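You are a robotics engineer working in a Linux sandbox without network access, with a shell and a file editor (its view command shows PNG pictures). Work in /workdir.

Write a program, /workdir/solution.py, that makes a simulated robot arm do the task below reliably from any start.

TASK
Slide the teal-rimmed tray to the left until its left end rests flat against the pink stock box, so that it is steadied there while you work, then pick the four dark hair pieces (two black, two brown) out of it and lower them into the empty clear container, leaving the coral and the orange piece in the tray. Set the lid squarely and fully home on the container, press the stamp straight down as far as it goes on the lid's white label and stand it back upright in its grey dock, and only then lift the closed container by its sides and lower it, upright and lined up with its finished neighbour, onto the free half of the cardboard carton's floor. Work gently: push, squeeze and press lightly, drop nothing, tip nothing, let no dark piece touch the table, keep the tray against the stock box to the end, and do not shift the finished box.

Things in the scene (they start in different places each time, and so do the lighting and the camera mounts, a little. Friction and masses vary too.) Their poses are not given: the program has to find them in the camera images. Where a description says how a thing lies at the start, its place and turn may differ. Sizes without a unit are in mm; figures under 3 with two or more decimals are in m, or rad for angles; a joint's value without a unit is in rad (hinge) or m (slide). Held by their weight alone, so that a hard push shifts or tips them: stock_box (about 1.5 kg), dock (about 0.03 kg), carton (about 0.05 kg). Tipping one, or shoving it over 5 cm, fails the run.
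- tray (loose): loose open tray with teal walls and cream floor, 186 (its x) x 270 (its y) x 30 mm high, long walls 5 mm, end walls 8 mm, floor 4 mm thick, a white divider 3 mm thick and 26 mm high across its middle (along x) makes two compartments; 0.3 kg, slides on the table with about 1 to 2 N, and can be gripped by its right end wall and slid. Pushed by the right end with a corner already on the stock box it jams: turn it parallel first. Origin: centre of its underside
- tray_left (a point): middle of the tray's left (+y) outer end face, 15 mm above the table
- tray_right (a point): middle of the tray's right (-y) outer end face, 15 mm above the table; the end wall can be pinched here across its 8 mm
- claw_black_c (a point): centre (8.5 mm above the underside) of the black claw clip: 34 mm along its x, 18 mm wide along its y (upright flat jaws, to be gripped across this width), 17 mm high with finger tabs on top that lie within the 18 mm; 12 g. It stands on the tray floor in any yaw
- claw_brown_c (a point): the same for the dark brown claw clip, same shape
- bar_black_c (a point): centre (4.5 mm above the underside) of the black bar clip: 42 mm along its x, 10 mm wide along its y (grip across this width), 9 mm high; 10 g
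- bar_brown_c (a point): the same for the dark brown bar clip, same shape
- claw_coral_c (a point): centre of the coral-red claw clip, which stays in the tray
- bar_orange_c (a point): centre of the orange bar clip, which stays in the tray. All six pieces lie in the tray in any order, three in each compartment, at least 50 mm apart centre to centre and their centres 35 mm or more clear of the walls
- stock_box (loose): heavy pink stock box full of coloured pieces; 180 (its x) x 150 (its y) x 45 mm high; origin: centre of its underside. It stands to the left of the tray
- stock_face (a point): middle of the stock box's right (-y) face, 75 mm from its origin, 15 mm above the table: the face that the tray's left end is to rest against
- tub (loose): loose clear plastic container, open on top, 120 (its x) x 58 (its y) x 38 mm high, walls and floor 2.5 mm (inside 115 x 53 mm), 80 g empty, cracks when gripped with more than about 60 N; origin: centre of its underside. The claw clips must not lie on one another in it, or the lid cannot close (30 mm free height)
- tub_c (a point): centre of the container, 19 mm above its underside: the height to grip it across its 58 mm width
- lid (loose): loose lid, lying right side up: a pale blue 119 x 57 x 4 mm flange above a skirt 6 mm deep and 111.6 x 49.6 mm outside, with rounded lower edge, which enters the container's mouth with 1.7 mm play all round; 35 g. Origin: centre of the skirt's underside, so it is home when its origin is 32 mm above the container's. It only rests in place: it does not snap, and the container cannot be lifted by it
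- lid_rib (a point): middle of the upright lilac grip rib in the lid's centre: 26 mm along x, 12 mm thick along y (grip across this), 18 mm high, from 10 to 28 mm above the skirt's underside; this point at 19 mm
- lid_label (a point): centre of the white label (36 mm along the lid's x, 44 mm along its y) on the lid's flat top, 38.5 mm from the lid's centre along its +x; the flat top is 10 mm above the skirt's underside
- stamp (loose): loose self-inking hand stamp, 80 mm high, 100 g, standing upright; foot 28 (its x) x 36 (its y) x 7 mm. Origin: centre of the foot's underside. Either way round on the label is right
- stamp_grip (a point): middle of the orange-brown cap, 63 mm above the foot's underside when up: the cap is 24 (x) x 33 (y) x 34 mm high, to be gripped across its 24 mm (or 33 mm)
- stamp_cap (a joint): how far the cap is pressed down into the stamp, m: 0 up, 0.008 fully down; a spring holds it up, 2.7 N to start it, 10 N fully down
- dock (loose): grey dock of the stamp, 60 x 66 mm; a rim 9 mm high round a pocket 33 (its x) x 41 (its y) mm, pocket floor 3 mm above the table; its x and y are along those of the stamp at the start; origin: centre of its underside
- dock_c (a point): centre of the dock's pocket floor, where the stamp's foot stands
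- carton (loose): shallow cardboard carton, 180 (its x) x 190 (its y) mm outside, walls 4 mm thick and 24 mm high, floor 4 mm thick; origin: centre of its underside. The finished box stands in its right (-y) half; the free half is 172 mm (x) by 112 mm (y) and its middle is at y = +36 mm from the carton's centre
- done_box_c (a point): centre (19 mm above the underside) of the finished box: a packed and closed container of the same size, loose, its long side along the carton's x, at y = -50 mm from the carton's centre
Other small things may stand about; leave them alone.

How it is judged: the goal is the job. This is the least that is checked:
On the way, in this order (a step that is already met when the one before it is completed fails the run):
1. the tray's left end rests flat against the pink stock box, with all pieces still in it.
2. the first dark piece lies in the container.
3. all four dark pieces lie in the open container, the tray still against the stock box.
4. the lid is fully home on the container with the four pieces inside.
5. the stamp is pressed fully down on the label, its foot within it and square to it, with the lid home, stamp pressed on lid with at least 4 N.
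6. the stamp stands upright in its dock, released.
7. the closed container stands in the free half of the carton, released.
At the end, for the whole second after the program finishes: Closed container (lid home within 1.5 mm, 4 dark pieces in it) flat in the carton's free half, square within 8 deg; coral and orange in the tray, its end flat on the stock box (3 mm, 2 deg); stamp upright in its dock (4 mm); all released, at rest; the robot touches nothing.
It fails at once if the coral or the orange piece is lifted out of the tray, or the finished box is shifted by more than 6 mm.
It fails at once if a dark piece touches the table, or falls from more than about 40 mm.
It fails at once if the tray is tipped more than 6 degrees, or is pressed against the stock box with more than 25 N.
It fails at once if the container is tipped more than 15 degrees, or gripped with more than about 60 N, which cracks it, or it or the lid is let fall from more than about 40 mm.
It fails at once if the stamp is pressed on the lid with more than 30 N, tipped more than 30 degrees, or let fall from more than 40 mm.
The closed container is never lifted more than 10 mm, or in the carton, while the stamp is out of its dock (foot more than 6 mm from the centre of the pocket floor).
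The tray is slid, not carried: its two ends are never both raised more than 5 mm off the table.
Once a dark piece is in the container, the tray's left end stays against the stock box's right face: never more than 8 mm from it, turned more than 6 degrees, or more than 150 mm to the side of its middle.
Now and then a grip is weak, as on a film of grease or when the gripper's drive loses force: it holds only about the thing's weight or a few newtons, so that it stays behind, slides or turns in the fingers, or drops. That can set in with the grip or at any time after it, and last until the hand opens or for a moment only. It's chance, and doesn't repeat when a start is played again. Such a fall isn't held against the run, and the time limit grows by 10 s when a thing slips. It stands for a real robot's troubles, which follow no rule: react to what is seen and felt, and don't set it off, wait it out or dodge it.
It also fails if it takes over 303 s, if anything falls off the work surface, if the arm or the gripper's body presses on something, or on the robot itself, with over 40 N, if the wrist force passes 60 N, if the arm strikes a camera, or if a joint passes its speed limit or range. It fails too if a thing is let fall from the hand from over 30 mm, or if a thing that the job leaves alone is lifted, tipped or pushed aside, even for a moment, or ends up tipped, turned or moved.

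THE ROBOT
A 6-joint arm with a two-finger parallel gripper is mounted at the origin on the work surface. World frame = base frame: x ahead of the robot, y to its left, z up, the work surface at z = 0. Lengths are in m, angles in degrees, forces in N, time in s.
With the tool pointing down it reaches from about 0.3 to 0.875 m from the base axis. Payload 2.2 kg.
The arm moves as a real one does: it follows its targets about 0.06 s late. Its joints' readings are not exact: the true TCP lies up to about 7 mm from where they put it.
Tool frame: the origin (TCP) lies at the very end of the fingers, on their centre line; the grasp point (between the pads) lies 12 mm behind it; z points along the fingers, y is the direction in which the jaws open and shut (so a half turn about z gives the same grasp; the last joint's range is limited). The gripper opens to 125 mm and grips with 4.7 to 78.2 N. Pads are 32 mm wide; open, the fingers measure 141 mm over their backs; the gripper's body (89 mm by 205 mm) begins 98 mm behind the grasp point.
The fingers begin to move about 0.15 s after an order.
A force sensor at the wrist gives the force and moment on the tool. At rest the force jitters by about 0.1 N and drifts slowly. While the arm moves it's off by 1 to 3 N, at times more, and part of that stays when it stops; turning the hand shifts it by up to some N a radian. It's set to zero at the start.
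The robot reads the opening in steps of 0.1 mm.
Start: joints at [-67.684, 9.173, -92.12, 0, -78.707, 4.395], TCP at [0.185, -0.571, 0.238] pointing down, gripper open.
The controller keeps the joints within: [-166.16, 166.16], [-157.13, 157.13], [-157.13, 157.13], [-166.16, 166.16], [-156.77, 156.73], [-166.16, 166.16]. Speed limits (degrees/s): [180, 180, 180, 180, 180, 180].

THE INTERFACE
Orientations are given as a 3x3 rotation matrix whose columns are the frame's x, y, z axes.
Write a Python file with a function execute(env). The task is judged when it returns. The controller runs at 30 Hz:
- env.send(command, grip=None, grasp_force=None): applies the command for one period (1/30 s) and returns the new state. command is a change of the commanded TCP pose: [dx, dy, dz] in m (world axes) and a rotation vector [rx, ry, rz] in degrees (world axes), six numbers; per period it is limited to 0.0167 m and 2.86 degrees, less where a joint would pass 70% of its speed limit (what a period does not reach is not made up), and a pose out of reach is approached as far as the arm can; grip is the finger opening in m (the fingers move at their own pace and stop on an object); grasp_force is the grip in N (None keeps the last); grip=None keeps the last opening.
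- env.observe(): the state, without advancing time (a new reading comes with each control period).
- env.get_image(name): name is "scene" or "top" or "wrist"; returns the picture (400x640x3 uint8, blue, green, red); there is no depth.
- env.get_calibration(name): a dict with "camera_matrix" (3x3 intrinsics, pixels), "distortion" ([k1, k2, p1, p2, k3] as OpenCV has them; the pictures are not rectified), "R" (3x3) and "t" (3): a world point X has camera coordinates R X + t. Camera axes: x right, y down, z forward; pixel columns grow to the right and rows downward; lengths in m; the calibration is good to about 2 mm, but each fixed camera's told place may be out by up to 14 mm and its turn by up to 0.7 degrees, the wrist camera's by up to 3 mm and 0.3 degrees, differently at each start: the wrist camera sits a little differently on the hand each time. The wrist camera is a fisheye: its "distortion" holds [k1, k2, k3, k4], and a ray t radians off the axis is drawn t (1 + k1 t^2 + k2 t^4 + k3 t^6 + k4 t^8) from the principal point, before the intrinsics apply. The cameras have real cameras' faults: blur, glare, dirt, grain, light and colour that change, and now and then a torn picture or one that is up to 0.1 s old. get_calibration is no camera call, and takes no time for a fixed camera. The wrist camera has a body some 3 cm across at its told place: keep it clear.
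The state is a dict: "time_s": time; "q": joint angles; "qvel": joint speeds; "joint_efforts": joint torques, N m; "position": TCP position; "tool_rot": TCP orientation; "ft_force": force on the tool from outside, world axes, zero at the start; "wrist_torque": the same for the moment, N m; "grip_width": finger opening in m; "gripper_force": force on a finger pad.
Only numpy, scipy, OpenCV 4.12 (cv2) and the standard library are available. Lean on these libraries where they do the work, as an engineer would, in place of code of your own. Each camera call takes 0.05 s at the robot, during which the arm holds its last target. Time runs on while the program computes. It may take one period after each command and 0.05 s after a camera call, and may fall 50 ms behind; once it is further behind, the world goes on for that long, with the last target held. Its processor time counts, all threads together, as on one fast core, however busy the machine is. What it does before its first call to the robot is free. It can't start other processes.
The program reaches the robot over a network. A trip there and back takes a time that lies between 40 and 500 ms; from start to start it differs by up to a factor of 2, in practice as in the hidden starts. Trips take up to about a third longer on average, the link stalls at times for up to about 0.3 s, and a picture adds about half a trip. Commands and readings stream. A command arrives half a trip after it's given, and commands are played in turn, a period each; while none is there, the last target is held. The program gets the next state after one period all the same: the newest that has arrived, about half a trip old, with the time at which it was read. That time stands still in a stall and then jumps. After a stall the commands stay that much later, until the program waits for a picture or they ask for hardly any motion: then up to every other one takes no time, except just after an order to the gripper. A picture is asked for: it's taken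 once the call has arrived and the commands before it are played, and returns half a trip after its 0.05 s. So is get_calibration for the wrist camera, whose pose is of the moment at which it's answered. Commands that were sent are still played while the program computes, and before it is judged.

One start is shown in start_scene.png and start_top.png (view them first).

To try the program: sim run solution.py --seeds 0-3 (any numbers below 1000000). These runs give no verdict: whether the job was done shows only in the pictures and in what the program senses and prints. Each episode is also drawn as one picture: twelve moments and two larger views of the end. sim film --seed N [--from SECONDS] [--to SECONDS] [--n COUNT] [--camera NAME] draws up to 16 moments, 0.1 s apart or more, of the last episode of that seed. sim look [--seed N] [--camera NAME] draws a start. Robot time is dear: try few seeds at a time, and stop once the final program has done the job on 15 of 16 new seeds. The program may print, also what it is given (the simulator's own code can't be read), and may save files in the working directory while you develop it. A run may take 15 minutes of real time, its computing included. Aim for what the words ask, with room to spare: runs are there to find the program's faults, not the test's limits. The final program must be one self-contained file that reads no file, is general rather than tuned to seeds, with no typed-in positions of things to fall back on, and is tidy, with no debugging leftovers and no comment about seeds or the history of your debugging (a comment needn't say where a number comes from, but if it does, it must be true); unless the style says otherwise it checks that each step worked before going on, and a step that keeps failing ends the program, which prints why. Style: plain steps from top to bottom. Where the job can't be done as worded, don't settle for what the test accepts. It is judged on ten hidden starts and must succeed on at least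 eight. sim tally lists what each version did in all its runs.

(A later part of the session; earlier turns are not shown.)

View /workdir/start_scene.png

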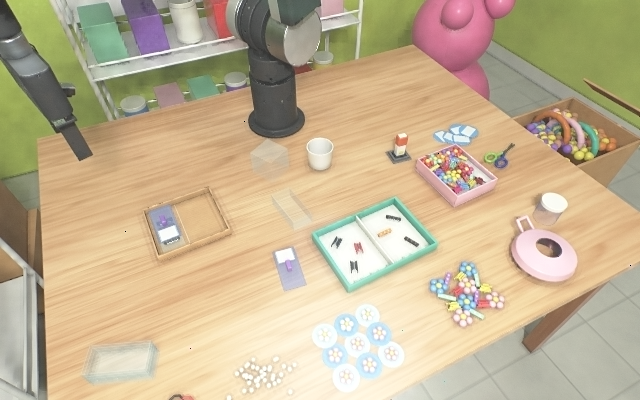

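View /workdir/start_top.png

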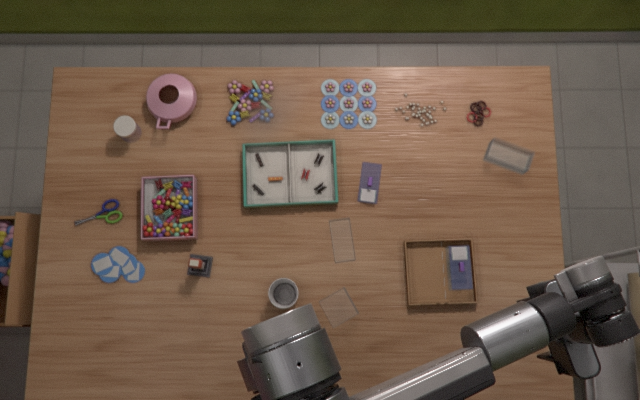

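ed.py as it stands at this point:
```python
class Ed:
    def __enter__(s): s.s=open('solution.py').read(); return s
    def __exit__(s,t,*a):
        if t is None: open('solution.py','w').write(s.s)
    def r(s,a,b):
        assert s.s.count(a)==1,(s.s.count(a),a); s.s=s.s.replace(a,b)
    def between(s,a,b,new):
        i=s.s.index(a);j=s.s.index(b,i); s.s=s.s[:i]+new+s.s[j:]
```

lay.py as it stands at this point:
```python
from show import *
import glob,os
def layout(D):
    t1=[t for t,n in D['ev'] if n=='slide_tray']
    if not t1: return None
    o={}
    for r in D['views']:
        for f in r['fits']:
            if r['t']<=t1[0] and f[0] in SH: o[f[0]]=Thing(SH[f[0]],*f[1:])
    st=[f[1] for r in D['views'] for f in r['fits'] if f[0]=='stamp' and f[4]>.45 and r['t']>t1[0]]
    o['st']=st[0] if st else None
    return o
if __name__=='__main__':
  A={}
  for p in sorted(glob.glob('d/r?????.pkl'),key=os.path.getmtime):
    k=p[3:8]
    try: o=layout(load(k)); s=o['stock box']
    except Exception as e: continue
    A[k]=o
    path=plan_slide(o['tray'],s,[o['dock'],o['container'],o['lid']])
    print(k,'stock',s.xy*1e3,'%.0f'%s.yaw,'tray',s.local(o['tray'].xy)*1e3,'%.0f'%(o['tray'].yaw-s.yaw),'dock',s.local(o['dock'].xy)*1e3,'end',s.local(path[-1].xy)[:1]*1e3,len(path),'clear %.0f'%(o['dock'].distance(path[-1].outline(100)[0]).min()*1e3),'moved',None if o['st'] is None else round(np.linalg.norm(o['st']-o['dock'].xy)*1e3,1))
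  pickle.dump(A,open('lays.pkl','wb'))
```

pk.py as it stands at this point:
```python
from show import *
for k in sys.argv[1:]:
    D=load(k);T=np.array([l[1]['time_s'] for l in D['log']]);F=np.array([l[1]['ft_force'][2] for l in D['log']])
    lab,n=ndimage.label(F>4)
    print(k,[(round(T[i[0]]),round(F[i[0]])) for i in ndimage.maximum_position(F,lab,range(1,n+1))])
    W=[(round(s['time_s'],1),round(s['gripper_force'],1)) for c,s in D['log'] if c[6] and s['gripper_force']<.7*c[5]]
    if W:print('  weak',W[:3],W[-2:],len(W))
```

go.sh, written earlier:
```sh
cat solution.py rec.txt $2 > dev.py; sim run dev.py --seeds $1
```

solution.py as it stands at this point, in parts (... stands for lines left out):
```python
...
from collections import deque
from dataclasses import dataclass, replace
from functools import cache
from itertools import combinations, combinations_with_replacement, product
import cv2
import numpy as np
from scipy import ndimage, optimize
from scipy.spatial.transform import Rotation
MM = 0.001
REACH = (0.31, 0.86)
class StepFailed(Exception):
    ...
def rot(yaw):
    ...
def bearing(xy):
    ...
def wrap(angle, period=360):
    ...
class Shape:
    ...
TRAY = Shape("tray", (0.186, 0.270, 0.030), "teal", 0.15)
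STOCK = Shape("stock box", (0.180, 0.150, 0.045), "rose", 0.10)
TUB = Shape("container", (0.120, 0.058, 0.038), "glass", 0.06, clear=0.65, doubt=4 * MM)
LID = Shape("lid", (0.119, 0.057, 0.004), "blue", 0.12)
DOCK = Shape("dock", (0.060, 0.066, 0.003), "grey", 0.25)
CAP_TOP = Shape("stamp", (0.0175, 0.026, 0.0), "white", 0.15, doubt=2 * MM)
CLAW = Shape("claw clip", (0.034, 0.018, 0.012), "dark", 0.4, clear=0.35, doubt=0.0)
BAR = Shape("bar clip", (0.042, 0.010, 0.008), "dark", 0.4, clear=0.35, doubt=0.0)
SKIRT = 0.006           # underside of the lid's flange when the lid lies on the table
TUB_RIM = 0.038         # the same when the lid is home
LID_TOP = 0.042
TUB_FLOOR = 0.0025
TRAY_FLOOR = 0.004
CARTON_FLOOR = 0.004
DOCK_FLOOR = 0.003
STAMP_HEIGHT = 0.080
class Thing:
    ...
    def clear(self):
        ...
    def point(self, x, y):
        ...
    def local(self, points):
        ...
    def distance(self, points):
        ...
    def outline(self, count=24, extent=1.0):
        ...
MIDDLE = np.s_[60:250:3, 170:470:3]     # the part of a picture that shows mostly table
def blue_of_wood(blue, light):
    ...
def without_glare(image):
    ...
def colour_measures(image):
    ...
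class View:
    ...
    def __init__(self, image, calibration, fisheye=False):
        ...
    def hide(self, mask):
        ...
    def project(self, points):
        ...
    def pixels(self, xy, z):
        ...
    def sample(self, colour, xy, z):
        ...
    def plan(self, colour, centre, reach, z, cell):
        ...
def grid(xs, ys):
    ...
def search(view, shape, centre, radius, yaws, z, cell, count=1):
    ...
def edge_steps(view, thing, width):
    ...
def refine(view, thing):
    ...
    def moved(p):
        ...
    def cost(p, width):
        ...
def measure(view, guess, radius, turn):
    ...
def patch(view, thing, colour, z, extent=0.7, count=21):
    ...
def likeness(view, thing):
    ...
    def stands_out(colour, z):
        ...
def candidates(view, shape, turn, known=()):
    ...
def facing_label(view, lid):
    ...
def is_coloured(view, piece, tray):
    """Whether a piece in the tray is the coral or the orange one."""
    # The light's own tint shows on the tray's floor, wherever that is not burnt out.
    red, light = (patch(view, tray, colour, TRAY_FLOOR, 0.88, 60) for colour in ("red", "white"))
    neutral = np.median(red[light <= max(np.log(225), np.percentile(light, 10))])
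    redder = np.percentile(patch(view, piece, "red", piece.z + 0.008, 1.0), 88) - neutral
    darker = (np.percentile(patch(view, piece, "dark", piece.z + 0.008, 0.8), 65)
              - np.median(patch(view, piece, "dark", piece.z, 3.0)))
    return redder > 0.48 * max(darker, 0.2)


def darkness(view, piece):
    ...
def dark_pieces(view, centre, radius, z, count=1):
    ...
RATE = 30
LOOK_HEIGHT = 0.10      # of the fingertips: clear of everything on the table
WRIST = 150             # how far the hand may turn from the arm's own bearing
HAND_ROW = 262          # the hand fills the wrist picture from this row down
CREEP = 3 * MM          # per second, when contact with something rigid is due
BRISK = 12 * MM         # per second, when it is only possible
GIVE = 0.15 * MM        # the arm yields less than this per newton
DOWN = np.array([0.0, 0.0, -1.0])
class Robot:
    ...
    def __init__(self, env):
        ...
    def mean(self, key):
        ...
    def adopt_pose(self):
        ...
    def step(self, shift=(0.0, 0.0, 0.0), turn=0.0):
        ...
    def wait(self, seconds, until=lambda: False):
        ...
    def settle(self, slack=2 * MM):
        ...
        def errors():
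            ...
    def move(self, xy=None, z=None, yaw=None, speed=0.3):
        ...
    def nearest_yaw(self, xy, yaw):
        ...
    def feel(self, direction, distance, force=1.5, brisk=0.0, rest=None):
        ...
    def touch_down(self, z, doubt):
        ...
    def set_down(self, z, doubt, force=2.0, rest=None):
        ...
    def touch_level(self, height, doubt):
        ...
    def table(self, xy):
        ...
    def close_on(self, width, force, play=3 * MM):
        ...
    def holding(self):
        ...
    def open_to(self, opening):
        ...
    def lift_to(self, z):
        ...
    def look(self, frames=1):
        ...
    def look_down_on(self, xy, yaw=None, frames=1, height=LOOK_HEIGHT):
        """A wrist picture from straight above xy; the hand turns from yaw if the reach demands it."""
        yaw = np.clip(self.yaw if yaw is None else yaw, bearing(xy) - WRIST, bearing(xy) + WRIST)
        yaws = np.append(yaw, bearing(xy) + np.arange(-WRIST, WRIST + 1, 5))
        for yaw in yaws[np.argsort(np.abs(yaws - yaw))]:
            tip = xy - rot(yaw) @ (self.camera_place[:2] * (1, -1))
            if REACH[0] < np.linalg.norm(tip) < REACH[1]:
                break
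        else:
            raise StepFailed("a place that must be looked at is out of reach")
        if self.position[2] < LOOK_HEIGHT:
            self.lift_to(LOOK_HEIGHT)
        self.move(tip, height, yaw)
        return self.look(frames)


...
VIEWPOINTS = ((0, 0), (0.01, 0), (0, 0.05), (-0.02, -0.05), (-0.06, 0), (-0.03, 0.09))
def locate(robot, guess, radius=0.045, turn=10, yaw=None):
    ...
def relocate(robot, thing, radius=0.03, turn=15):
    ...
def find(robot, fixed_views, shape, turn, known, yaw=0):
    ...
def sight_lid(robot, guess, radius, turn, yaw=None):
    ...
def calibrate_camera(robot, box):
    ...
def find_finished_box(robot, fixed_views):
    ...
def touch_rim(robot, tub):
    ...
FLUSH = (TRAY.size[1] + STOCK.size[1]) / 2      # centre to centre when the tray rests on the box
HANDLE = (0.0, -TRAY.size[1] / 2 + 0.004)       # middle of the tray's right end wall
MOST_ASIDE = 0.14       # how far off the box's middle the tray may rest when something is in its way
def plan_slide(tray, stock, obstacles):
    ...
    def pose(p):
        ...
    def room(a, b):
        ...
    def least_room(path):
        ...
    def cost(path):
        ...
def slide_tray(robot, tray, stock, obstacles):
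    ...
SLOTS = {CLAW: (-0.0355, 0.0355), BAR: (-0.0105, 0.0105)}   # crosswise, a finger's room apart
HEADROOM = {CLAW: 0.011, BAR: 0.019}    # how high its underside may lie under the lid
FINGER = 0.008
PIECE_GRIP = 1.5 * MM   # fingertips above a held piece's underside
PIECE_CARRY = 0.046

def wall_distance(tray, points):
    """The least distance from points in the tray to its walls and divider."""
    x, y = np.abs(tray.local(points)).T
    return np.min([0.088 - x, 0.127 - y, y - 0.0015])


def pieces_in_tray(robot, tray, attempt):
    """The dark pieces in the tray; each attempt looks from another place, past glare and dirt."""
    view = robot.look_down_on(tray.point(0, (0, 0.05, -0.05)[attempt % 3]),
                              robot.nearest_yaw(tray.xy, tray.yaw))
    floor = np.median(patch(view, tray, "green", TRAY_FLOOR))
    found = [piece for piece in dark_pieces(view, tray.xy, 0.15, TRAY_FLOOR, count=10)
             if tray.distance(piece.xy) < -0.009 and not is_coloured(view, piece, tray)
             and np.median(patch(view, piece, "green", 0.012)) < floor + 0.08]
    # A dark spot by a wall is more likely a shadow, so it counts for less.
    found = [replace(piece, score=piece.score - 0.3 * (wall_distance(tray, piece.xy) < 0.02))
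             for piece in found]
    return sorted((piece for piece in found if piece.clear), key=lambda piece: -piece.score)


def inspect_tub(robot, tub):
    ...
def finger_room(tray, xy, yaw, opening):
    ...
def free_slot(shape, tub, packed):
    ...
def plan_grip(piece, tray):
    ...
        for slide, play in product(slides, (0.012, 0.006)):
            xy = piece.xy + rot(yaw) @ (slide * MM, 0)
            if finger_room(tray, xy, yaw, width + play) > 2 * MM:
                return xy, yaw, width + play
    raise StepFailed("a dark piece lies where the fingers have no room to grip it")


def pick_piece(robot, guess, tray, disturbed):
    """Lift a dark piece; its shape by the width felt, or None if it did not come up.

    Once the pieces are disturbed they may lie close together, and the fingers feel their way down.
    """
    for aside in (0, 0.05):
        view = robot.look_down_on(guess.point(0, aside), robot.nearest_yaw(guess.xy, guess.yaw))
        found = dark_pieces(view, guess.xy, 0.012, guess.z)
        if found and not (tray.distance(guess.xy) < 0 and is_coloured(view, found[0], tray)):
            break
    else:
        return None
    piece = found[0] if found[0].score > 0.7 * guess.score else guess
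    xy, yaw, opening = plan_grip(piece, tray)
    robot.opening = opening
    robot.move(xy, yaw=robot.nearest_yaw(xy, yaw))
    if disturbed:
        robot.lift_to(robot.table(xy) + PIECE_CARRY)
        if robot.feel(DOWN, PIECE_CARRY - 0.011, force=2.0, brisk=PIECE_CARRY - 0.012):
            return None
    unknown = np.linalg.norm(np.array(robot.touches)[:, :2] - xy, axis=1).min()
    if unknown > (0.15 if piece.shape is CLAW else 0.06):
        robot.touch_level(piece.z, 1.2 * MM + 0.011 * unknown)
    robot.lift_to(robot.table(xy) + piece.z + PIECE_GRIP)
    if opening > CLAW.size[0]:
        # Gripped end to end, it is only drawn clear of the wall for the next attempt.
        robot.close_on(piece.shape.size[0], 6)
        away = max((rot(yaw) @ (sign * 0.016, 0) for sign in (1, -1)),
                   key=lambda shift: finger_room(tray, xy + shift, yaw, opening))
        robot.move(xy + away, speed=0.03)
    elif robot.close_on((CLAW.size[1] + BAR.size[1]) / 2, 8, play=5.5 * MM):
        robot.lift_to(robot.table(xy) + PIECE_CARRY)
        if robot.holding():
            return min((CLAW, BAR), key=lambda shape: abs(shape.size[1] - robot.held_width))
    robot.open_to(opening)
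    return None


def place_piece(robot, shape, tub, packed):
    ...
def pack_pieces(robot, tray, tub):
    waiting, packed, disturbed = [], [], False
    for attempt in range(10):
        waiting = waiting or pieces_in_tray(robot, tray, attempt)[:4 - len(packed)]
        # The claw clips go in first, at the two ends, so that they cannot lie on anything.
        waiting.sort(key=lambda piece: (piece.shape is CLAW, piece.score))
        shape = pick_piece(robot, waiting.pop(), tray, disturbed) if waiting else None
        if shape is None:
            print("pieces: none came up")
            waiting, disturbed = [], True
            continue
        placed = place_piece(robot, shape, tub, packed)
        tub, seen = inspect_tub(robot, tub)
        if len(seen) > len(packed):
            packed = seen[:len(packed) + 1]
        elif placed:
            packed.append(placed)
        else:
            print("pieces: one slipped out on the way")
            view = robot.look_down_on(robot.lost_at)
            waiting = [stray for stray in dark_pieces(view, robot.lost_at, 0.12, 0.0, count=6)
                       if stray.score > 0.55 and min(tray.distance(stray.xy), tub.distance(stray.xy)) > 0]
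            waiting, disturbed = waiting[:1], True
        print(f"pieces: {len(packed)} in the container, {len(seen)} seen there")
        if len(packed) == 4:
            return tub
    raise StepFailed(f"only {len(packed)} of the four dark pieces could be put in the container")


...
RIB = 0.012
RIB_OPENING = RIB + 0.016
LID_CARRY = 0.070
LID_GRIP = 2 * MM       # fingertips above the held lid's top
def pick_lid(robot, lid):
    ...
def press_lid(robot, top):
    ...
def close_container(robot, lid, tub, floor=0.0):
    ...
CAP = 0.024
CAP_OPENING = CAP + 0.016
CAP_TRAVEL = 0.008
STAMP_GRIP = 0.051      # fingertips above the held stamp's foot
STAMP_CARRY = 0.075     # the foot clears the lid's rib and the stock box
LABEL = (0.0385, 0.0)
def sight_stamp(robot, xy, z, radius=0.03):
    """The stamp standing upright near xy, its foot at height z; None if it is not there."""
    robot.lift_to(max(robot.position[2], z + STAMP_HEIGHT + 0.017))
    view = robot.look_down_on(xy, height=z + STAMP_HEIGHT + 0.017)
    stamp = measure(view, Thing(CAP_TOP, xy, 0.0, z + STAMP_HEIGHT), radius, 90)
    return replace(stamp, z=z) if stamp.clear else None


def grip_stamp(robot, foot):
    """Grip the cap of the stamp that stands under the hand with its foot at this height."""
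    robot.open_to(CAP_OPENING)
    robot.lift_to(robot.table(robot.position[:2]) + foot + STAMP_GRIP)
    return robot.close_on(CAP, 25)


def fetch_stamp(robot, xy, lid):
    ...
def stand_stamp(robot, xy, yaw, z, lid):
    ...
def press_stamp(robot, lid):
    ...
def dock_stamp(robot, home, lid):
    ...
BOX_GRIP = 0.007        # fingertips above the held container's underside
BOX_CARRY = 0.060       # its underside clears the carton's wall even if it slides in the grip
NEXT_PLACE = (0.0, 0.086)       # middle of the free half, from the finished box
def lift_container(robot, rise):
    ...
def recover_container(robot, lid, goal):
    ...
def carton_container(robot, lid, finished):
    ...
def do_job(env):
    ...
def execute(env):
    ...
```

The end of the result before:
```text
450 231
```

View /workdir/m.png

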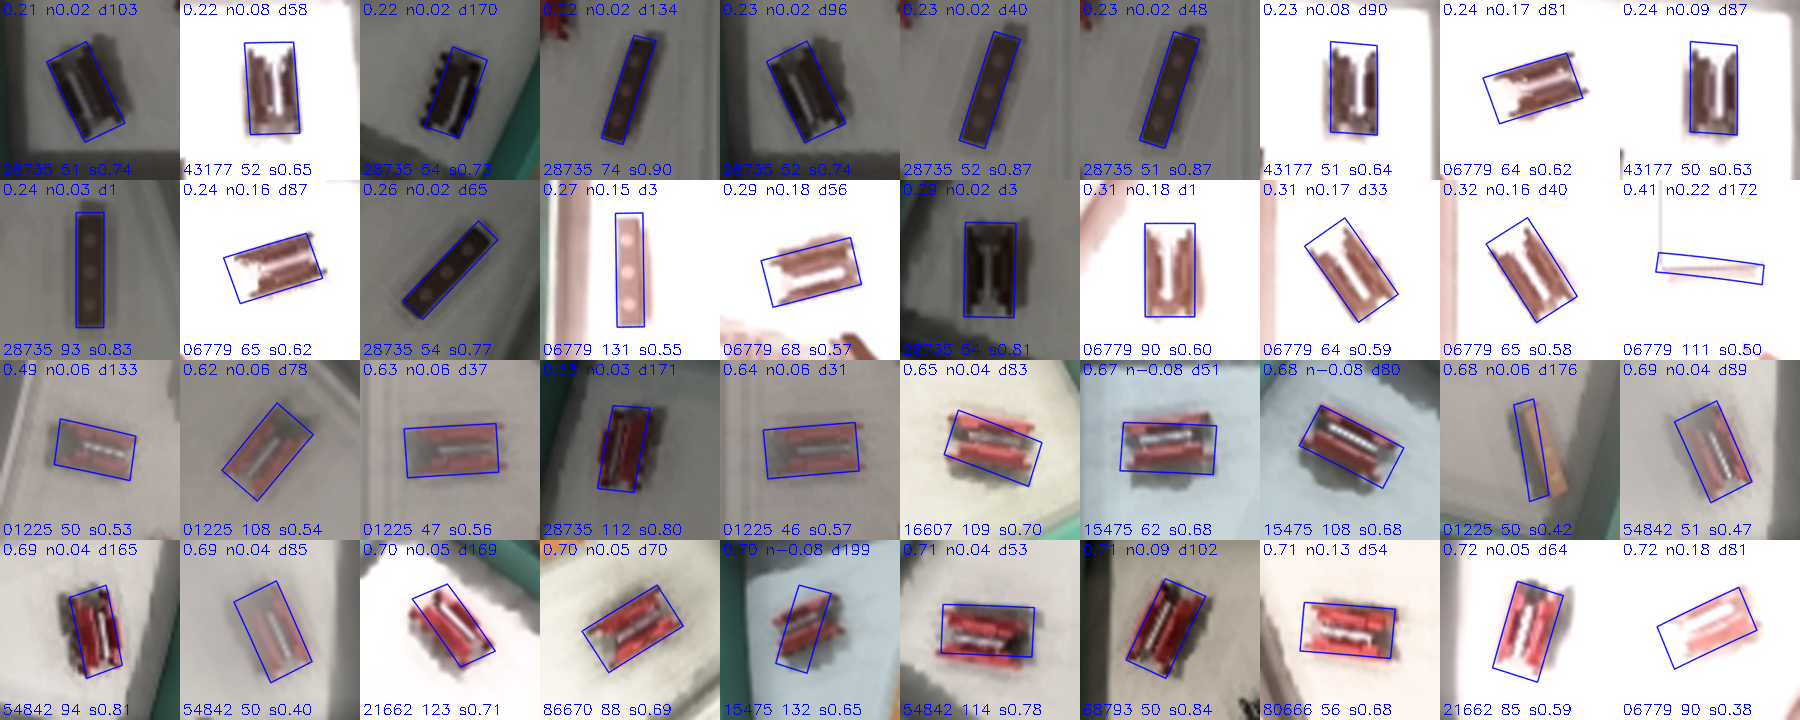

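```bash
cd /workdir && python3 - <<'E'
from ed import Ed
with Ed() as e:
    e.between('        """A wrist picture from straight above xy;','        if self.position[2] < LOOK_HEIGHT:','''        """A wrist picture with the camera straight above xy."""
        yaw = np.clip(self.yaw if yaw is None else yaw, bearing(xy) - WRIST, bearing(xy) + WRIST)
        tip = xy - rot(yaw) @ (self.camera_place[:2] * (1, -1))
        tip *= np.clip(np.linalg.norm(tip), REACH[0] + 0.02, REACH[1]) / np.linalg.norm(tip)
''')
    e.r("redder > 0.48 *","redder > 0.4 *")
    e.r('''def pick_piece(robot, guess, tray, disturbed):
    """Lift a dark piece; its shape by the width felt, or None if it did not come up.
''','''def pick_piece(robot, guess, tray, wanted, disturbed):
    """Lift a dark piece if its width feels like a wanted shape; that shape, or None if none came up.
''')
    e.between("        robot.lift_to(robot.table(xy) + PIECE_CARRY)\n        if robot.holding():","    robot.open_to(opening)\n    return None",'''        shape = min((CLAW, BAR), key=lambda shape: abs(shape.size[1] - robot.held_width))
        if shape in wanted:
            robot.lift_to(robot.table(xy) + PIECE_CARRY)
            if robot.holding():
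                return shape
''')
    e.r('''    waiting, packed, disturbed = [], [], False
''','''    wanted, waiting, packed, disturbed = [CLAW, CLAW, BAR, BAR], [], [], False
''')
    e.r("pieces_in_tray(robot, tray, attempt)[:4 - len(packed)]","pieces_in_tray(robot, tray, wanted, attempt)")
    e.r("waiting.pop(), tray, disturbed)","waiting.pop(), tray, wanted, disturbed)")
    e.r('''def pieces_in_tray(robot, tray, attempt):
    """The dark pieces in the tray; each''','''def pieces_in_tray(robot, tray, wanted, attempt):
    """The wanted pieces in the tray; each''')
    e.r('''    return sorted((piece for piece in found if piece.clear), key=lambda piece: -piece.score)
''','''    found.sort(key=lambda piece: (piece.shape not in wanted, -piece.score))
    return [piece for piece in found if piece.clear][:len(wanted)]
''')
    e.r('''        if len(seen) > len(packed):
            packed = seen[:len(packed) + 1]
        elif placed:
            packed.append(placed)
''','''        if placed or len(seen) > len(packed):
            packed = seen[:len(packed) + 1] if len(seen) > len(packed) else [*packed, placed]
            wanted.remove(shape)
''')
    e.r("        if len(packed) == 4:\n","        if not wanted:\n")
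    e.between("    view = robot.look_down_on(xy, height=z + STAMP","def grip_stamp",'''    for aside in (0, 0.025, -0.025):
        view = robot.look_down_on(xy + (0, aside), height=z + STAMP_HEIGHT + 0.017)
        stamp = measure(view, Thing(CAP_TOP, xy, 0.0, z + STAMP_HEIGHT), radius, 90)
        if stamp.clear:
            return replace(stamp, z=z)
    return None


''')
E
sh go.sh 311,314,1036
```

```text
seed 311: ran (233.48 s, 4.58 s of it while the program computed)
  peaks (forces smoothed over 0.04 s; joint_speed as a share of its limit): {'wrist_N': 13.43, 'joint_speed': 0.57}
  printed:
      47.2 tray: -1.6 mm from the stock box, turned 0.1 degrees
      70.5 pieces: 1 in the container, 1 seen there
      78.2 pieces: none came up
     109.2 pieces: 2 in the container, 2 seen there
     131.0 pieces: 3 in the container, 3 seen there
     154.6 pieces: 4 in the container, 4 seen there
     175.3 lid: its top is -0.0 mm above home
     199.3 stamp: pressed 8.0 mm with 13.7 N
     211.4 stamp: stands 0.6 mm from where it stood
     231.7 container: 1.1 mm and -0.1 degrees from its place
     231.7 Done.
    KEY 48330 cam [  65.8  -20.1 -203.9] touch [[620.9, -236.5, -4.1], [548.5, 219.5, -3.7], [592.1, 267.8, -4.0], [527.6, 95.6, -3.5]]
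seed 314: ran (221.83 s, 4.49 s of it while the program computed)
  peaks (forces smoothed over 0.04 s; joint_speed as a share of its limit): {'wrist_N': 16.64, 'joint_speed': 0.57}
  printed:
      55.5 tray: -3.2 mm from the stock box, turned -0.2 degrees
      78.5 pieces: 1 in the container, 1 seen there
      97.8 pieces: 2 in the container, 2 seen there
     120.5 pieces: 3 in the container, 3 seen there
     141.0 pieces: 4 in the container, 4 seen there
     167.7 lid: its top is 0.0 mm above home
     190.4 stamp: pressed 8.1 mm with 16.3 N
     201.8 stamp: stands 0.2 mm from where it stood
     220.0 container: 1.0 mm and -0.0 degrees from its place
     220.0 Done.
    KEY 70472 cam [  66.   -19.6 -202. ] touch [[447.4, -118.1, -3.4], [574.3, 196.0, -3.7], [562.6, 117.5, -3.7]]
seed 1036: ran (221.98 s, 4.22 s of it while the program computed)
  peaks (forces smoothed over 0.04 s; joint_speed as a share of its limit): {'wrist_N': 17.68, 'joint_speed': 0.56}
  printed:
      51.3 tray: -0.2 mm from the stock box, turned 0.2 degrees
      75.9 pieces: 1 in the container, 1 seen there
      98.1 pieces: 2 in the container, 2 seen there
     111.4 pieces: one met something on its way down
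     122.4 pieces: 3 in the container, 3 seen there
     144.7 pieces: 4 in the container, 4 seen there
     167.3 lid: its top is -0.1 mm above home
     190.1 stamp: pressed 8.1 mm with 16.3 N
     201.2 stamp: stands 0.3 mm from where it stood
     220.1 container: 0.4 mm and -0.1 degrees from its place
     220.1 Done.
    KEY 83846 cam [  66.2  -20.6 -204.2] touch [[410.1, -208.4, -3.3], [605.0, 104.9, -3.8], [614.2, 272.8, -4.1], [521.1, 112.3, -3.5]]
seed 311 drawn, picture: /workdir/pics/film_61_311.png
seed 314 drawn, picture: /workdir/pics/film_61_314.png
seed 1036 drawn, picture: /workdir/pics/film_61_1036.png
3 run
```

```bash
cd /workdir && python3 lay.py | tail -3; python3 pk.py 48330 83846 70472; python3 show.py v 48330 47 90 ; cp m.png m1.png; python3 show.py v 83846 97 146; python3 show.py l 83846 108 112 6
```

View /workdir/m1.png

View /workdir/m.png

```text
83846 stock [440.7 410.1] -4 tray [  76.1 -391.5] 8 dock [ -13.8 -165.5] end [140.] 2 clear 21 moved 1.0
70472 stock [588.6 364.3] 1 tray [ -28.9 -292.3] -3 dock [-236.1  -93.8] end [-20.] 1 clear 79 moved 1.4
48330 stock [434.1 386.8] 2 tray [ 156.1 -297.6] -7 dock [ -38.9 -140.5] end [110.] 1 clear 18 moved 0.4
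48330 [(25, 4), (55, 6), (65, 5), (66, 4), (66, 4), (66, 5), (93, 6), (104, 5), (105, 5), (128, 5), (142, 7), (152, 5), (163, 7), (172, 6), (175, 7), (199, 14), (228, 7)]
83846 [(26, 7), (60, 6), (70, 5), (83, 5), (95, 9), (112, 11), (119, 13), (129, 7), (139, 8), (139, 4), (139, 4), (157, 6), (166, 8), (167, 10), (190, 18), (216, 8)]
  weak [(107.4, 4.6), (107.5, 1.5), (107.5, 1.0)] [(107.6, 0.9), (107.6, 0.9)] 7
70472 [(29, 9), (65, 7), (75, 10), (85, 8), (95, 7), (95, 4), (111, 6), (138, 8), (154, 6), (166, 9), (168, 4), (168, 11), (190, 17), (216, 8)]
  weak [(105.7, 1.5), (105.7, 0.8), (105.8, 0.7)] [(206.5, 2.3), (206.5, 2.3)] 17
47.2 tray [553.2 182.9] yaw 2.4 z -8.0 sc 0.99
48.2 bar clip [529.1  96.3] yaw 0.6 z 4.0 sc 0.68
48.2 claw clip [548.6 218.4] yaw -16.2 z 4.0 sc 0.52
50.2 claw clip [548.5 219.5] yaw -15.0 z 4.0 sc 0.53
68.3 container [ 617.7 -236. ] yaw 8.6 z -7.3 sc 0.99
68.3 claw clip [ 584.4 -240.9] yaw -80.8 z 2.5 sc 0.55
69.2 container [ 617.7 -236.3] yaw 8.5 z -7.6 sc 0.99
70.5 container [ 617.6 -236.4] yaw 8.5 z -7.3 sc 0.99
73.2 claw clip [599.7  95.3] yaw 49.1 z 4.0 sc 0.49
73.2 bar clip [601.7 104.5] yaw 36.9 z 4.0 sc 0.25
82.6 bar clip [528.7  95.7] yaw 3.3 z 4.0 sc 0.84
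82.6 claw clip [590.2 264.9] yaw 71.4 z 4.0 sc 0.47
85.4 bar clip [592.1 267.8] yaw 53.3 z 4.0 sc 0.86
85.4 claw clip [591.  271.8] yaw 25.8 z 4.0 sc 0.34
[(5, 'calibrate_camera'), (11, 'find'), (15, 'find'), (18, 'touch_rim'), (26, 'find'), (30, 'find'), (33, 'find'), (37, 'slide_tray'), (47, 'pack_pieces'), (48, 'pick_piece'), (57, 'place_piece'), (70, 'pick_piece'), (83, 'pick_piece'), (96, 'place_piece'), (109, 'pick_piece'), (121, 'place_piece'), (131, 'pick_piece'), (144, 'place_piece'), (158, 'close_container'), (179, 'fetch_stamp'), (186, 'press_stamp'), (200, 'dock_stamp'), (211, 'carton_container')]
98.1 container [ 407.2 -208.3] yaw 1.5 z -2.5 sc 0.99
98.1 claw clip [ 373.2 -210. ] yaw -88.9 z 2.5 sc 0.55
101.2 bar clip [565.1 147.9] yaw -51.6 z 4.0 sc 0.89
101.2 claw clip [564.  148.9] yaw -70.2 z 4.0 sc 0.26
114.1 container [ 407.8 -208.2] yaw 1.5 z -2.1 sc 0.99
114.1 claw clip [ 442.4 -210.3] yaw -88.2 z 2.5 sc 0.57
122.4 container [ 407.7 -208.3] yaw 1.5 z -2.1 sc 0.99
122.4 bar clip [ 397.9 -208.6] yaw -88.5 z 2.5 sc 0.88
125.3 bar clip [521.1 112.3] yaw -4.8 z 4.0 sc 0.80
125.3 claw clip [524.4 108.3] yaw 15.3 z 4.0 sc 0.28
142.2 container [ 403.8 -207.7] yaw 2.1 z -5.3 sc 0.99
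142.2 bar clip [ 415.5 -207.2] yaw -88.1 z 2.5 sc 0.85
143.2 container [ 404.7 -207.8] yaw 2.0 z -5.0 sc 0.99
144.7 container [ 403.8 -207.8] yaw 2.0 z -5.8 sc 0.99
[(6, 'calibrate_camera'), (11, 'find'), (16, 'find'), (19, 'touch_rim'), (27, 'find'), (30, 'find'), (35, 'find'), (39, 'slide_tray'), (51, 'pack_pieces'), (52, 'pick_piece'), (62, 'place_piece'), (76, 'pick_piece'), (86, 'place_piece'), (98, 'pick_piece'), (105, 'place_piece'), (122, 'pick_piece'), (131, 'place_piece'), (151, 'close_container'), (171, 'fetch_stamp'), (177, 'press_stamp'), (190, 'dock_stamp'), (201, 'carton_container')]
108.03 [ 397.  -208.    42.6] 91.5 [ 397.2 -208.    42.9] [-1.  -0.3 -0.8] w 2.5/9.5 f 8.0
108.22 [ 397.  -208.    40.7] 91.5 [ 397.3 -208.    42.9] [-0.9 -0.3 -0.5] w 2.5/9.5 f 8.0
108.42 [ 397.  -208.    38.3] 91.5 [ 397.2 -208.    41. ] [-0.8 -0.5 -0.5] w 2.5/9.5 f 8.0
108.62 [ 397.  -208.    35.9] 91.5 [ 397.  -207.9   38.3] [-1.  -0.6 -0.5] w 2.5/9.5 f 8.0
108.82 [ 397.  -208.    33.5] 91.5 [ 397.  -207.9   36. ] [-0.7 -0.5 -0.6] w 2.5/9.5 f 8.0
109.02 [ 397.  -208.    31.1] 91.5 [ 397.  -207.9   33.6] [-0.7 -0.3 -0.7] w 2.5/9.5 f 8.0
109.22 [ 397.  -208.    28.7] 91.5 [ 397.  -208.1   31.2] [-0.8 -0.5 -0.4] w 2.5/9.5 f 8.0
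109.42 [ 397.  -208.    26.3] 91.5 [ 397.  -208.1   28.8] [-0.9 -0.5 -0.7] w 2.5/9.5 f 8.0
109.61 [ 397.  -208.    23.9] 91.5 [ 397.  -208.1   26.5] [-1.  -0.4 -0.6] w 2.5/9.5 f 8.0
109.83 [ 397.  -208.    21.5] 91.5 [ 397.  -208.1   23.9] [-1.  -0.2 -0.7] w 2.5/9.5 f 8.0
110.02 [ 397.  -208.    19.1] 91.5 [ 397.  -208.1   21.6] [-0.9 -0.5 -0.7] w 2.5/9.5 f 8.0
110.22 [ 397.  -208.    16.7] 91.5 [ 397.  -208.1   19.1] [-0.9 -0.3 -0.5] w 2.5/9.5 f 8.0
110.41 [ 397.  -208.    14.3] 91.5 [ 397.  -208.1   16.9] [-0.8 -0.4 -0.6] w 2.5/9.5 f 8.0
110.62 [ 397.  -208.    11.9] 91.5 [ 397.  -208.1   14.3] [-1.  -0.5 -0.6] w 2.5/9.5 f 8.0
110.82 [ 397.  -208.     9.5] 91.5 [ 397.  -208.1   12. ] [-1.  -0.5 -0.5] w 2.5/9.5 f 8.0
111.02 [ 397.  -208.     7.1] 91.5 [ 397.  -208.1    9.6] [-0.8 -0.5 -0.6] w 2.5/9.5 f 8.0
111.21 [ 397.  -208.     4.7] 91.5 [ 397.  -208.1    7.3] [-0.7 -0.4 -0.7] w 2.5/9.5 f 8.0
111.42 [ 397. -208.    6.] 91.5 [ 397.8 -208.6    5.9] [-1.8  0.9  9.3] w 2.5/9.6 f 8.0
111.61 [ 397.  -208.    11.3] 91.5 [ 397.9 -208.8    5.5] [-0.6 -1.2  0.8] w 2.5/9.7 f 8.0
111.81 [ 397.  -208.    29.1] 91.5 [ 395.4 -207.7    8.8] [-0.8 -0.7 -1.4] w 2.5/9.7 f 8.0
```

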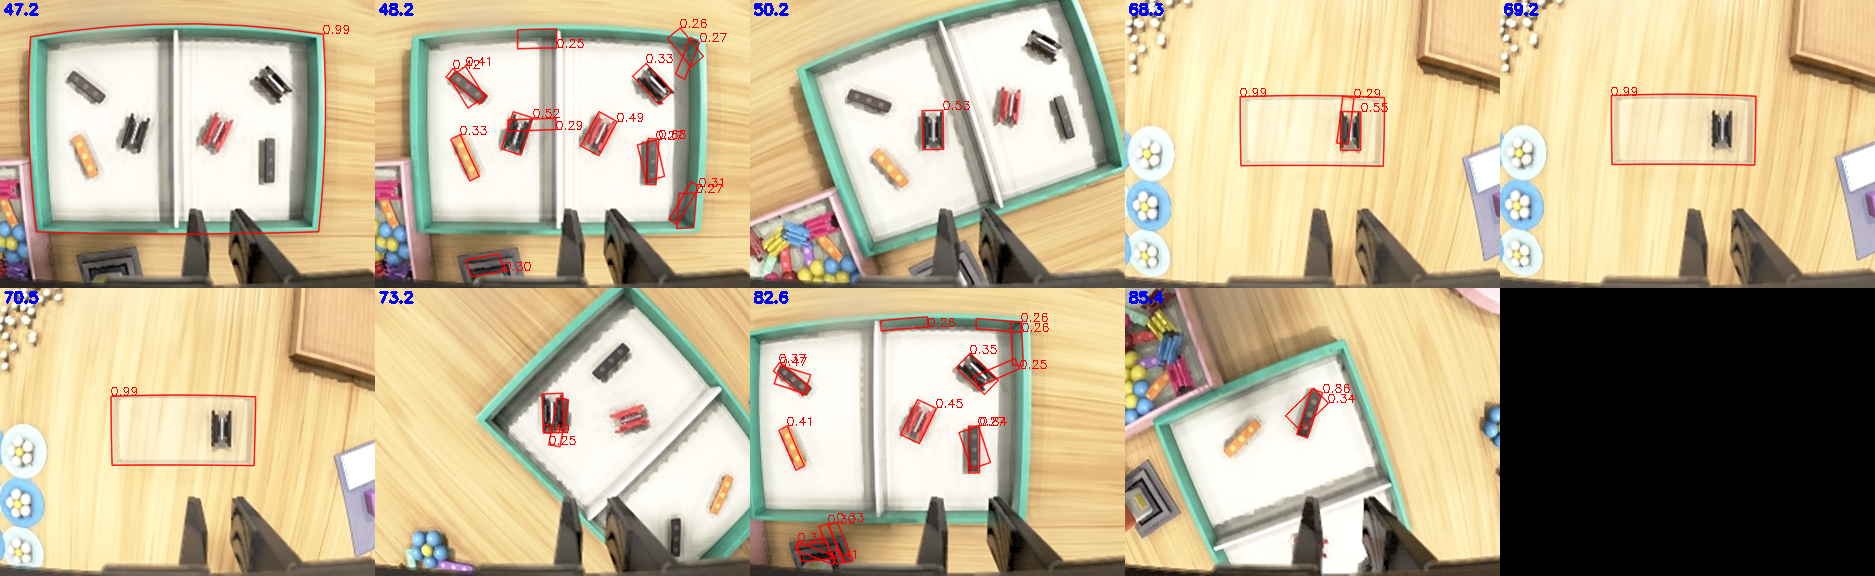

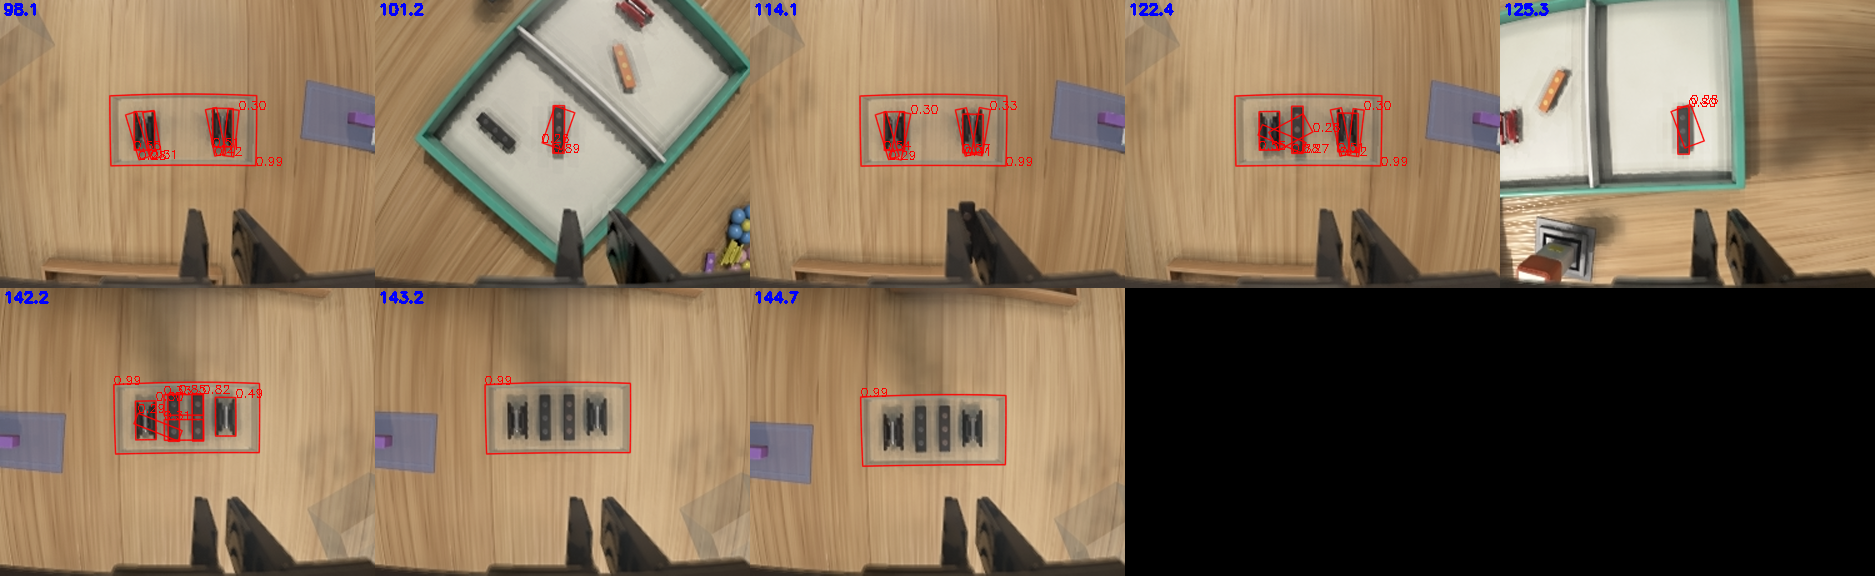

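```bash
cd /workdir && python3 show.py l 48330 75 78.4 3; python3 show.py l 48330 116 121 6
```

```text
75.01 [599.7  95.3  35.9] -130.9 [599.8  95.2  57.9] [ 0.3  0.  -0.2] w 30.0/30.0 f 0.0
75.09 [599.7  95.3  24.7] -130.9 [599.6  95.1  48.4] [ 0.2  0.1 -0.3] w 30.0/30.0 f 0.0
75.21 [599.7  95.3  14.5] -130.9 [599.7  95.2  35.4] [-0.1  0.4 -0.1] w 30.0/30.0 f 0.0
75.31 [599.7  95.3   7. ] -130.9 [599.8  95.2  24.3] [-0.5  0.5 -0.4] w 30.0/30.0 f 0.0
75.42 [599.7  95.3   3. ] -130.9 [599.4  95.1  13. ] [ 0.   0.3 -0.6] w 30.0/30.0 f 0.0
75.52 [599.7  95.3   1.8] -130.9 [599.1  95.    5.6] [-0.2 -0.1 -0.7] w 30.0/30.0 f 0.0
75.60 [599.7  95.3   1.8] -130.9 [599.3  95.    2.5] [-0.2  0.1 -1. ] w 27.0/30.0 f 0.0
75.71 [599.7  95.3   1.8] -130.9 [599.9  95.2   1.8] [-0.2  0.2 -0.7] w 22.5/30.0 f 0.0
75.79 [599.7  95.3   1.8] -130.9 [600.2  95.2   2. ] [ 0.1  0.4 -0.3] w 18.0/30.0 f 0.0
75.90 [599.7  95.3   1.8] -130.9 [599.9  95.2   1.8] [-0.   0.3 -0.7] w 13.5/28.1 f 0.0
76.01 [599.7  95.3   1.8] -130.9 [600.1  95.2   2. ] [-0.1  0.4 -0.4] w 9.0/23.5 f 0.0
76.12 [599.7  95.3   1.8] -130.9 [600.   95.2   1.9] [-0.2  0.3 -0.7] w 4.5/18.6 f 0.0
76.21 [599.7  95.3   1.8] -130.9 [600.   95.3   1.9] [0.  0.4 1. ] w 2.5/17.9 f 8.0
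76.32 [599.7  95.3   1.8] -130.9 [600.   95.3   1.9] [-0.1  0.4  0.2] w 2.5/17.9 f 8.0
76.41 [599.7  95.3   1.8] -130.9 [599.8  95.3   1.8] [-0.1  0.4 -0.1] w 2.5/18.0 f 3.2
76.50 [599.7  95.3   1.8] -130.9 [599.7  95.2   1.7] [-0.   0.3 -0.5] w 2.5/18.0 f 3.1
76.61 [599.7  95.3   1.8] -130.9 [599.7  95.2   1.7] [-0.   0.3 -0.4] w 2.5/18.0 f 3.1
76.71 [599.7  95.3   1.8] -130.9 [599.7  95.2   1.7] [-0.   0.2 -0.4] w 2.5/18.0 f 3.1
76.80 [599.7  95.3   1.8] -130.9 [599.7  95.2   1.7] [-0.1  0.3 -0.4] w 2.5/18.0 f 3.1
76.90 [599.7  95.3   1.8] -130.9 [599.7  95.2   1.7] [-0.1  0.3 -0.4] w 2.5/18.0 f 3.1
77.01 [599.7  95.3   1.8] -130.9 [599.7  95.2   1.7] [-0.   0.3 -0.4] w 2.5/18.0 f 3.1
77.11 [599.7  95.3   1.8] -130.9 [599.7  95.2   1.7] [-0.1  0.4 -0.3] w 2.5/18.0 f 3.1
77.20 [599.7  95.3   1.8] -130.9 [599.7  95.2   1.7] [-0.1  0.3 -0.5] w 2.5/18.0 f 3.1
77.29 [599.7  95.3   1.8] -130.9 [599.7  95.2   1.7] [-0.2  0.4 -0.4] w 2.5/18.0 f 3.1
77.41 [599.7  95.3   1.8] -130.9 [599.7  95.2   1.7] [-0.1  0.3 -0.4] w 2.5/18.0 f 3.1
77.51 [599.7  95.3   1.8] -130.9 [599.7  95.2   1.7] [-0.1  0.2 -0.4] w 2.5/18.0 f 3.1
77.60 [599.7  95.3   1.8] -130.9 [599.7  95.2   1.7] [-0.2  0.3 -0.5] w 2.5/18.0 f 3.1
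77.72 [599.7  95.3   1.8] -130.9 [599.7  95.2   1.7] [-0.1  0.3 -0.4] w 22.8/18.0 f 3.1
77.81 [599.7  95.3   1.8] -130.9 [599.7  95.2   1.7] [-0.1  0.4 -0.4] w 30.0/18.0 f 3.1
77.92 [599.7  95.3   1.8] -130.9 [599.7  95.2   1.7] [-0.1  0.4 -0.4] w 30.0/17.9 f 8.0
78.01 [599.7  95.3   1.8] -130.9 [599.6  95.2   1.7] [-0.1  0.3 -0.6] w 30.0/22.3 f 0.0
78.11 [599.7  95.3   1.8] -130.9 [599.7  95.2   1.7] [-0.1  0.3 -0.6] w 30.0/28.4 f 0.0
78.22 [599.7  95.3   1.8] -130.9 [599.6  95.2   1.7] [-0.1  0.3 -0.6] w 30.0/29.8 f 0.0
78.31 [599.7  95.3   3. ] -130.9 [599.7  95.2   1.7] [-0.1  0.2 -0.5] w 30.0/30.0 f 0.0
116.03 [598.   94.7  25. ] 48.6 [598.   94.7  27.4] [-0.4  0.3 -0. ] w 30.0/30.0 f 0.0
116.23 [598.   94.7  22.6] 48.6 [598.   94.7  24.9] [-0.4  0.4 -0.1] w 30.0/30.0 f 0.0
116.41 [598.   94.7  20.2] 48.6 [598.   94.7  22.8] [-0.6  0.2 -0.5] w 30.0/30.0 f 0.0
116.61 [598.   94.7  17.8] 48.6 [598.   94.7  20.4] [-0.3  0.4 -0.1] w 30.0/30.0 f 0.0
116.83 [598.   94.7  15.4] 48.6 [598.   94.7  17.8] [-0.1  0.4 -0.3] w 30.0/30.0 f 0.0
117.02 [598.   94.7  13. ] 48.6 [598.   94.7  15.5] [-0.4  0.5 -0.2] w 30.0/30.0 f 0.0
117.22 [598.   94.7  10.6] 48.6 [598.   94.7  13.1] [-0.3  0.5  0. ] w 30.0/30.0 f 0.0
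117.42 [598.   94.7   8.8] 48.6 [598.   94.7  10.6] [-0.6  0.2 -0.1] w 30.0/30.0 f 0.0
117.62 [598.   94.7   8. ] 48.6 [597.9  94.7   8.7] [-0.5  0.4 -0.4] w 30.0/30.0 f 0.0
117.83 [598.   94.7   7.4] 48.6 [598.   94.7   8.1] [-0.3  0.5 -0.1] w 30.0/30.0 f 0.0
118.03 [598.   94.7   6.8] 48.6 [598.   94.7   7.5] [-0.6  0.3 -0.2] w 30.0/30.0 f 0.0
118.22 [598.   94.7   5.8] 48.6 [598.   94.7   6.8] [-0.5  0.4 -0.2] w 30.0/30.0 f 0.0
118.42 [598.   94.7   2.4] 48.6 [598.2  94.8   6. ] [-0.5  0.5 -0. ] w 30.0/30.0 f 0.0
118.62 [598.   94.7   1.7] 48.6 [597.8  94.7   2.2] [-0.6  0.4 -0.3] w 25.5/30.0 f 0.0
118.82 [598.   94.7   1.7] 48.6 [597.9  94.5   1.5] [-0.2  0.3 -0. ] w 16.5/30.0 f 0.0
119.03 [598.   94.7   1.7] 48.6 [597.9  94.5   1.5] [-0.2  0.4 -0.2] w 7.5/21.9 f 0.0
119.23 [598.   94.7   1.7] 48.6 [597.8  94.5   1.4] [-0.1  0.5 -0.5] w 2.5/17.9 f 8.0
119.42 [598.   94.7   1.7] 48.6 [597.8  94.5   1.4] [-0.2  0.4 -0.4] w 2.5/17.9 f 8.0
119.62 [598.   94.7   6.6] 48.6 [597.8  94.5   1.4] [-0.3  0.5 -0.4] w 2.5/17.9 f 8.0
119.83 [598.   94.7  20.7] 48.6 [597.2  94.3   5.4] [-0.6  0.6 -0.8] w 2.5/17.9 f 8.0
120.03 [598.   94.7  35.2] 48.6 [598.3  94.6  21.1] [-0.   0.9 -0.6] w 2.5/17.9 f 8.0
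120.22 [598.   94.7  42.1] 48.6 [598.1  94.5  35. ] [-0.6  0.6 -0.7] w 2.5/17.9 f 8.0
120.41 [598.   94.7  42.2] 48.6 [598.8  94.7  42.9] [-0.1  0.3 -0.1] w 2.5/17.9 f 8.0
120.62 [598.   94.7  42.2] 48.6 [598.4  94.6  42.8] [-0.2  0.4 -0.4] w 2.5/17.9 f 8.0
120.83 [599.1  88.1  42.2] 49.6 [598.4  94.6  42.8] [-0.4  0.5 -0.2] w 2.5/17.9 f 8.0
```

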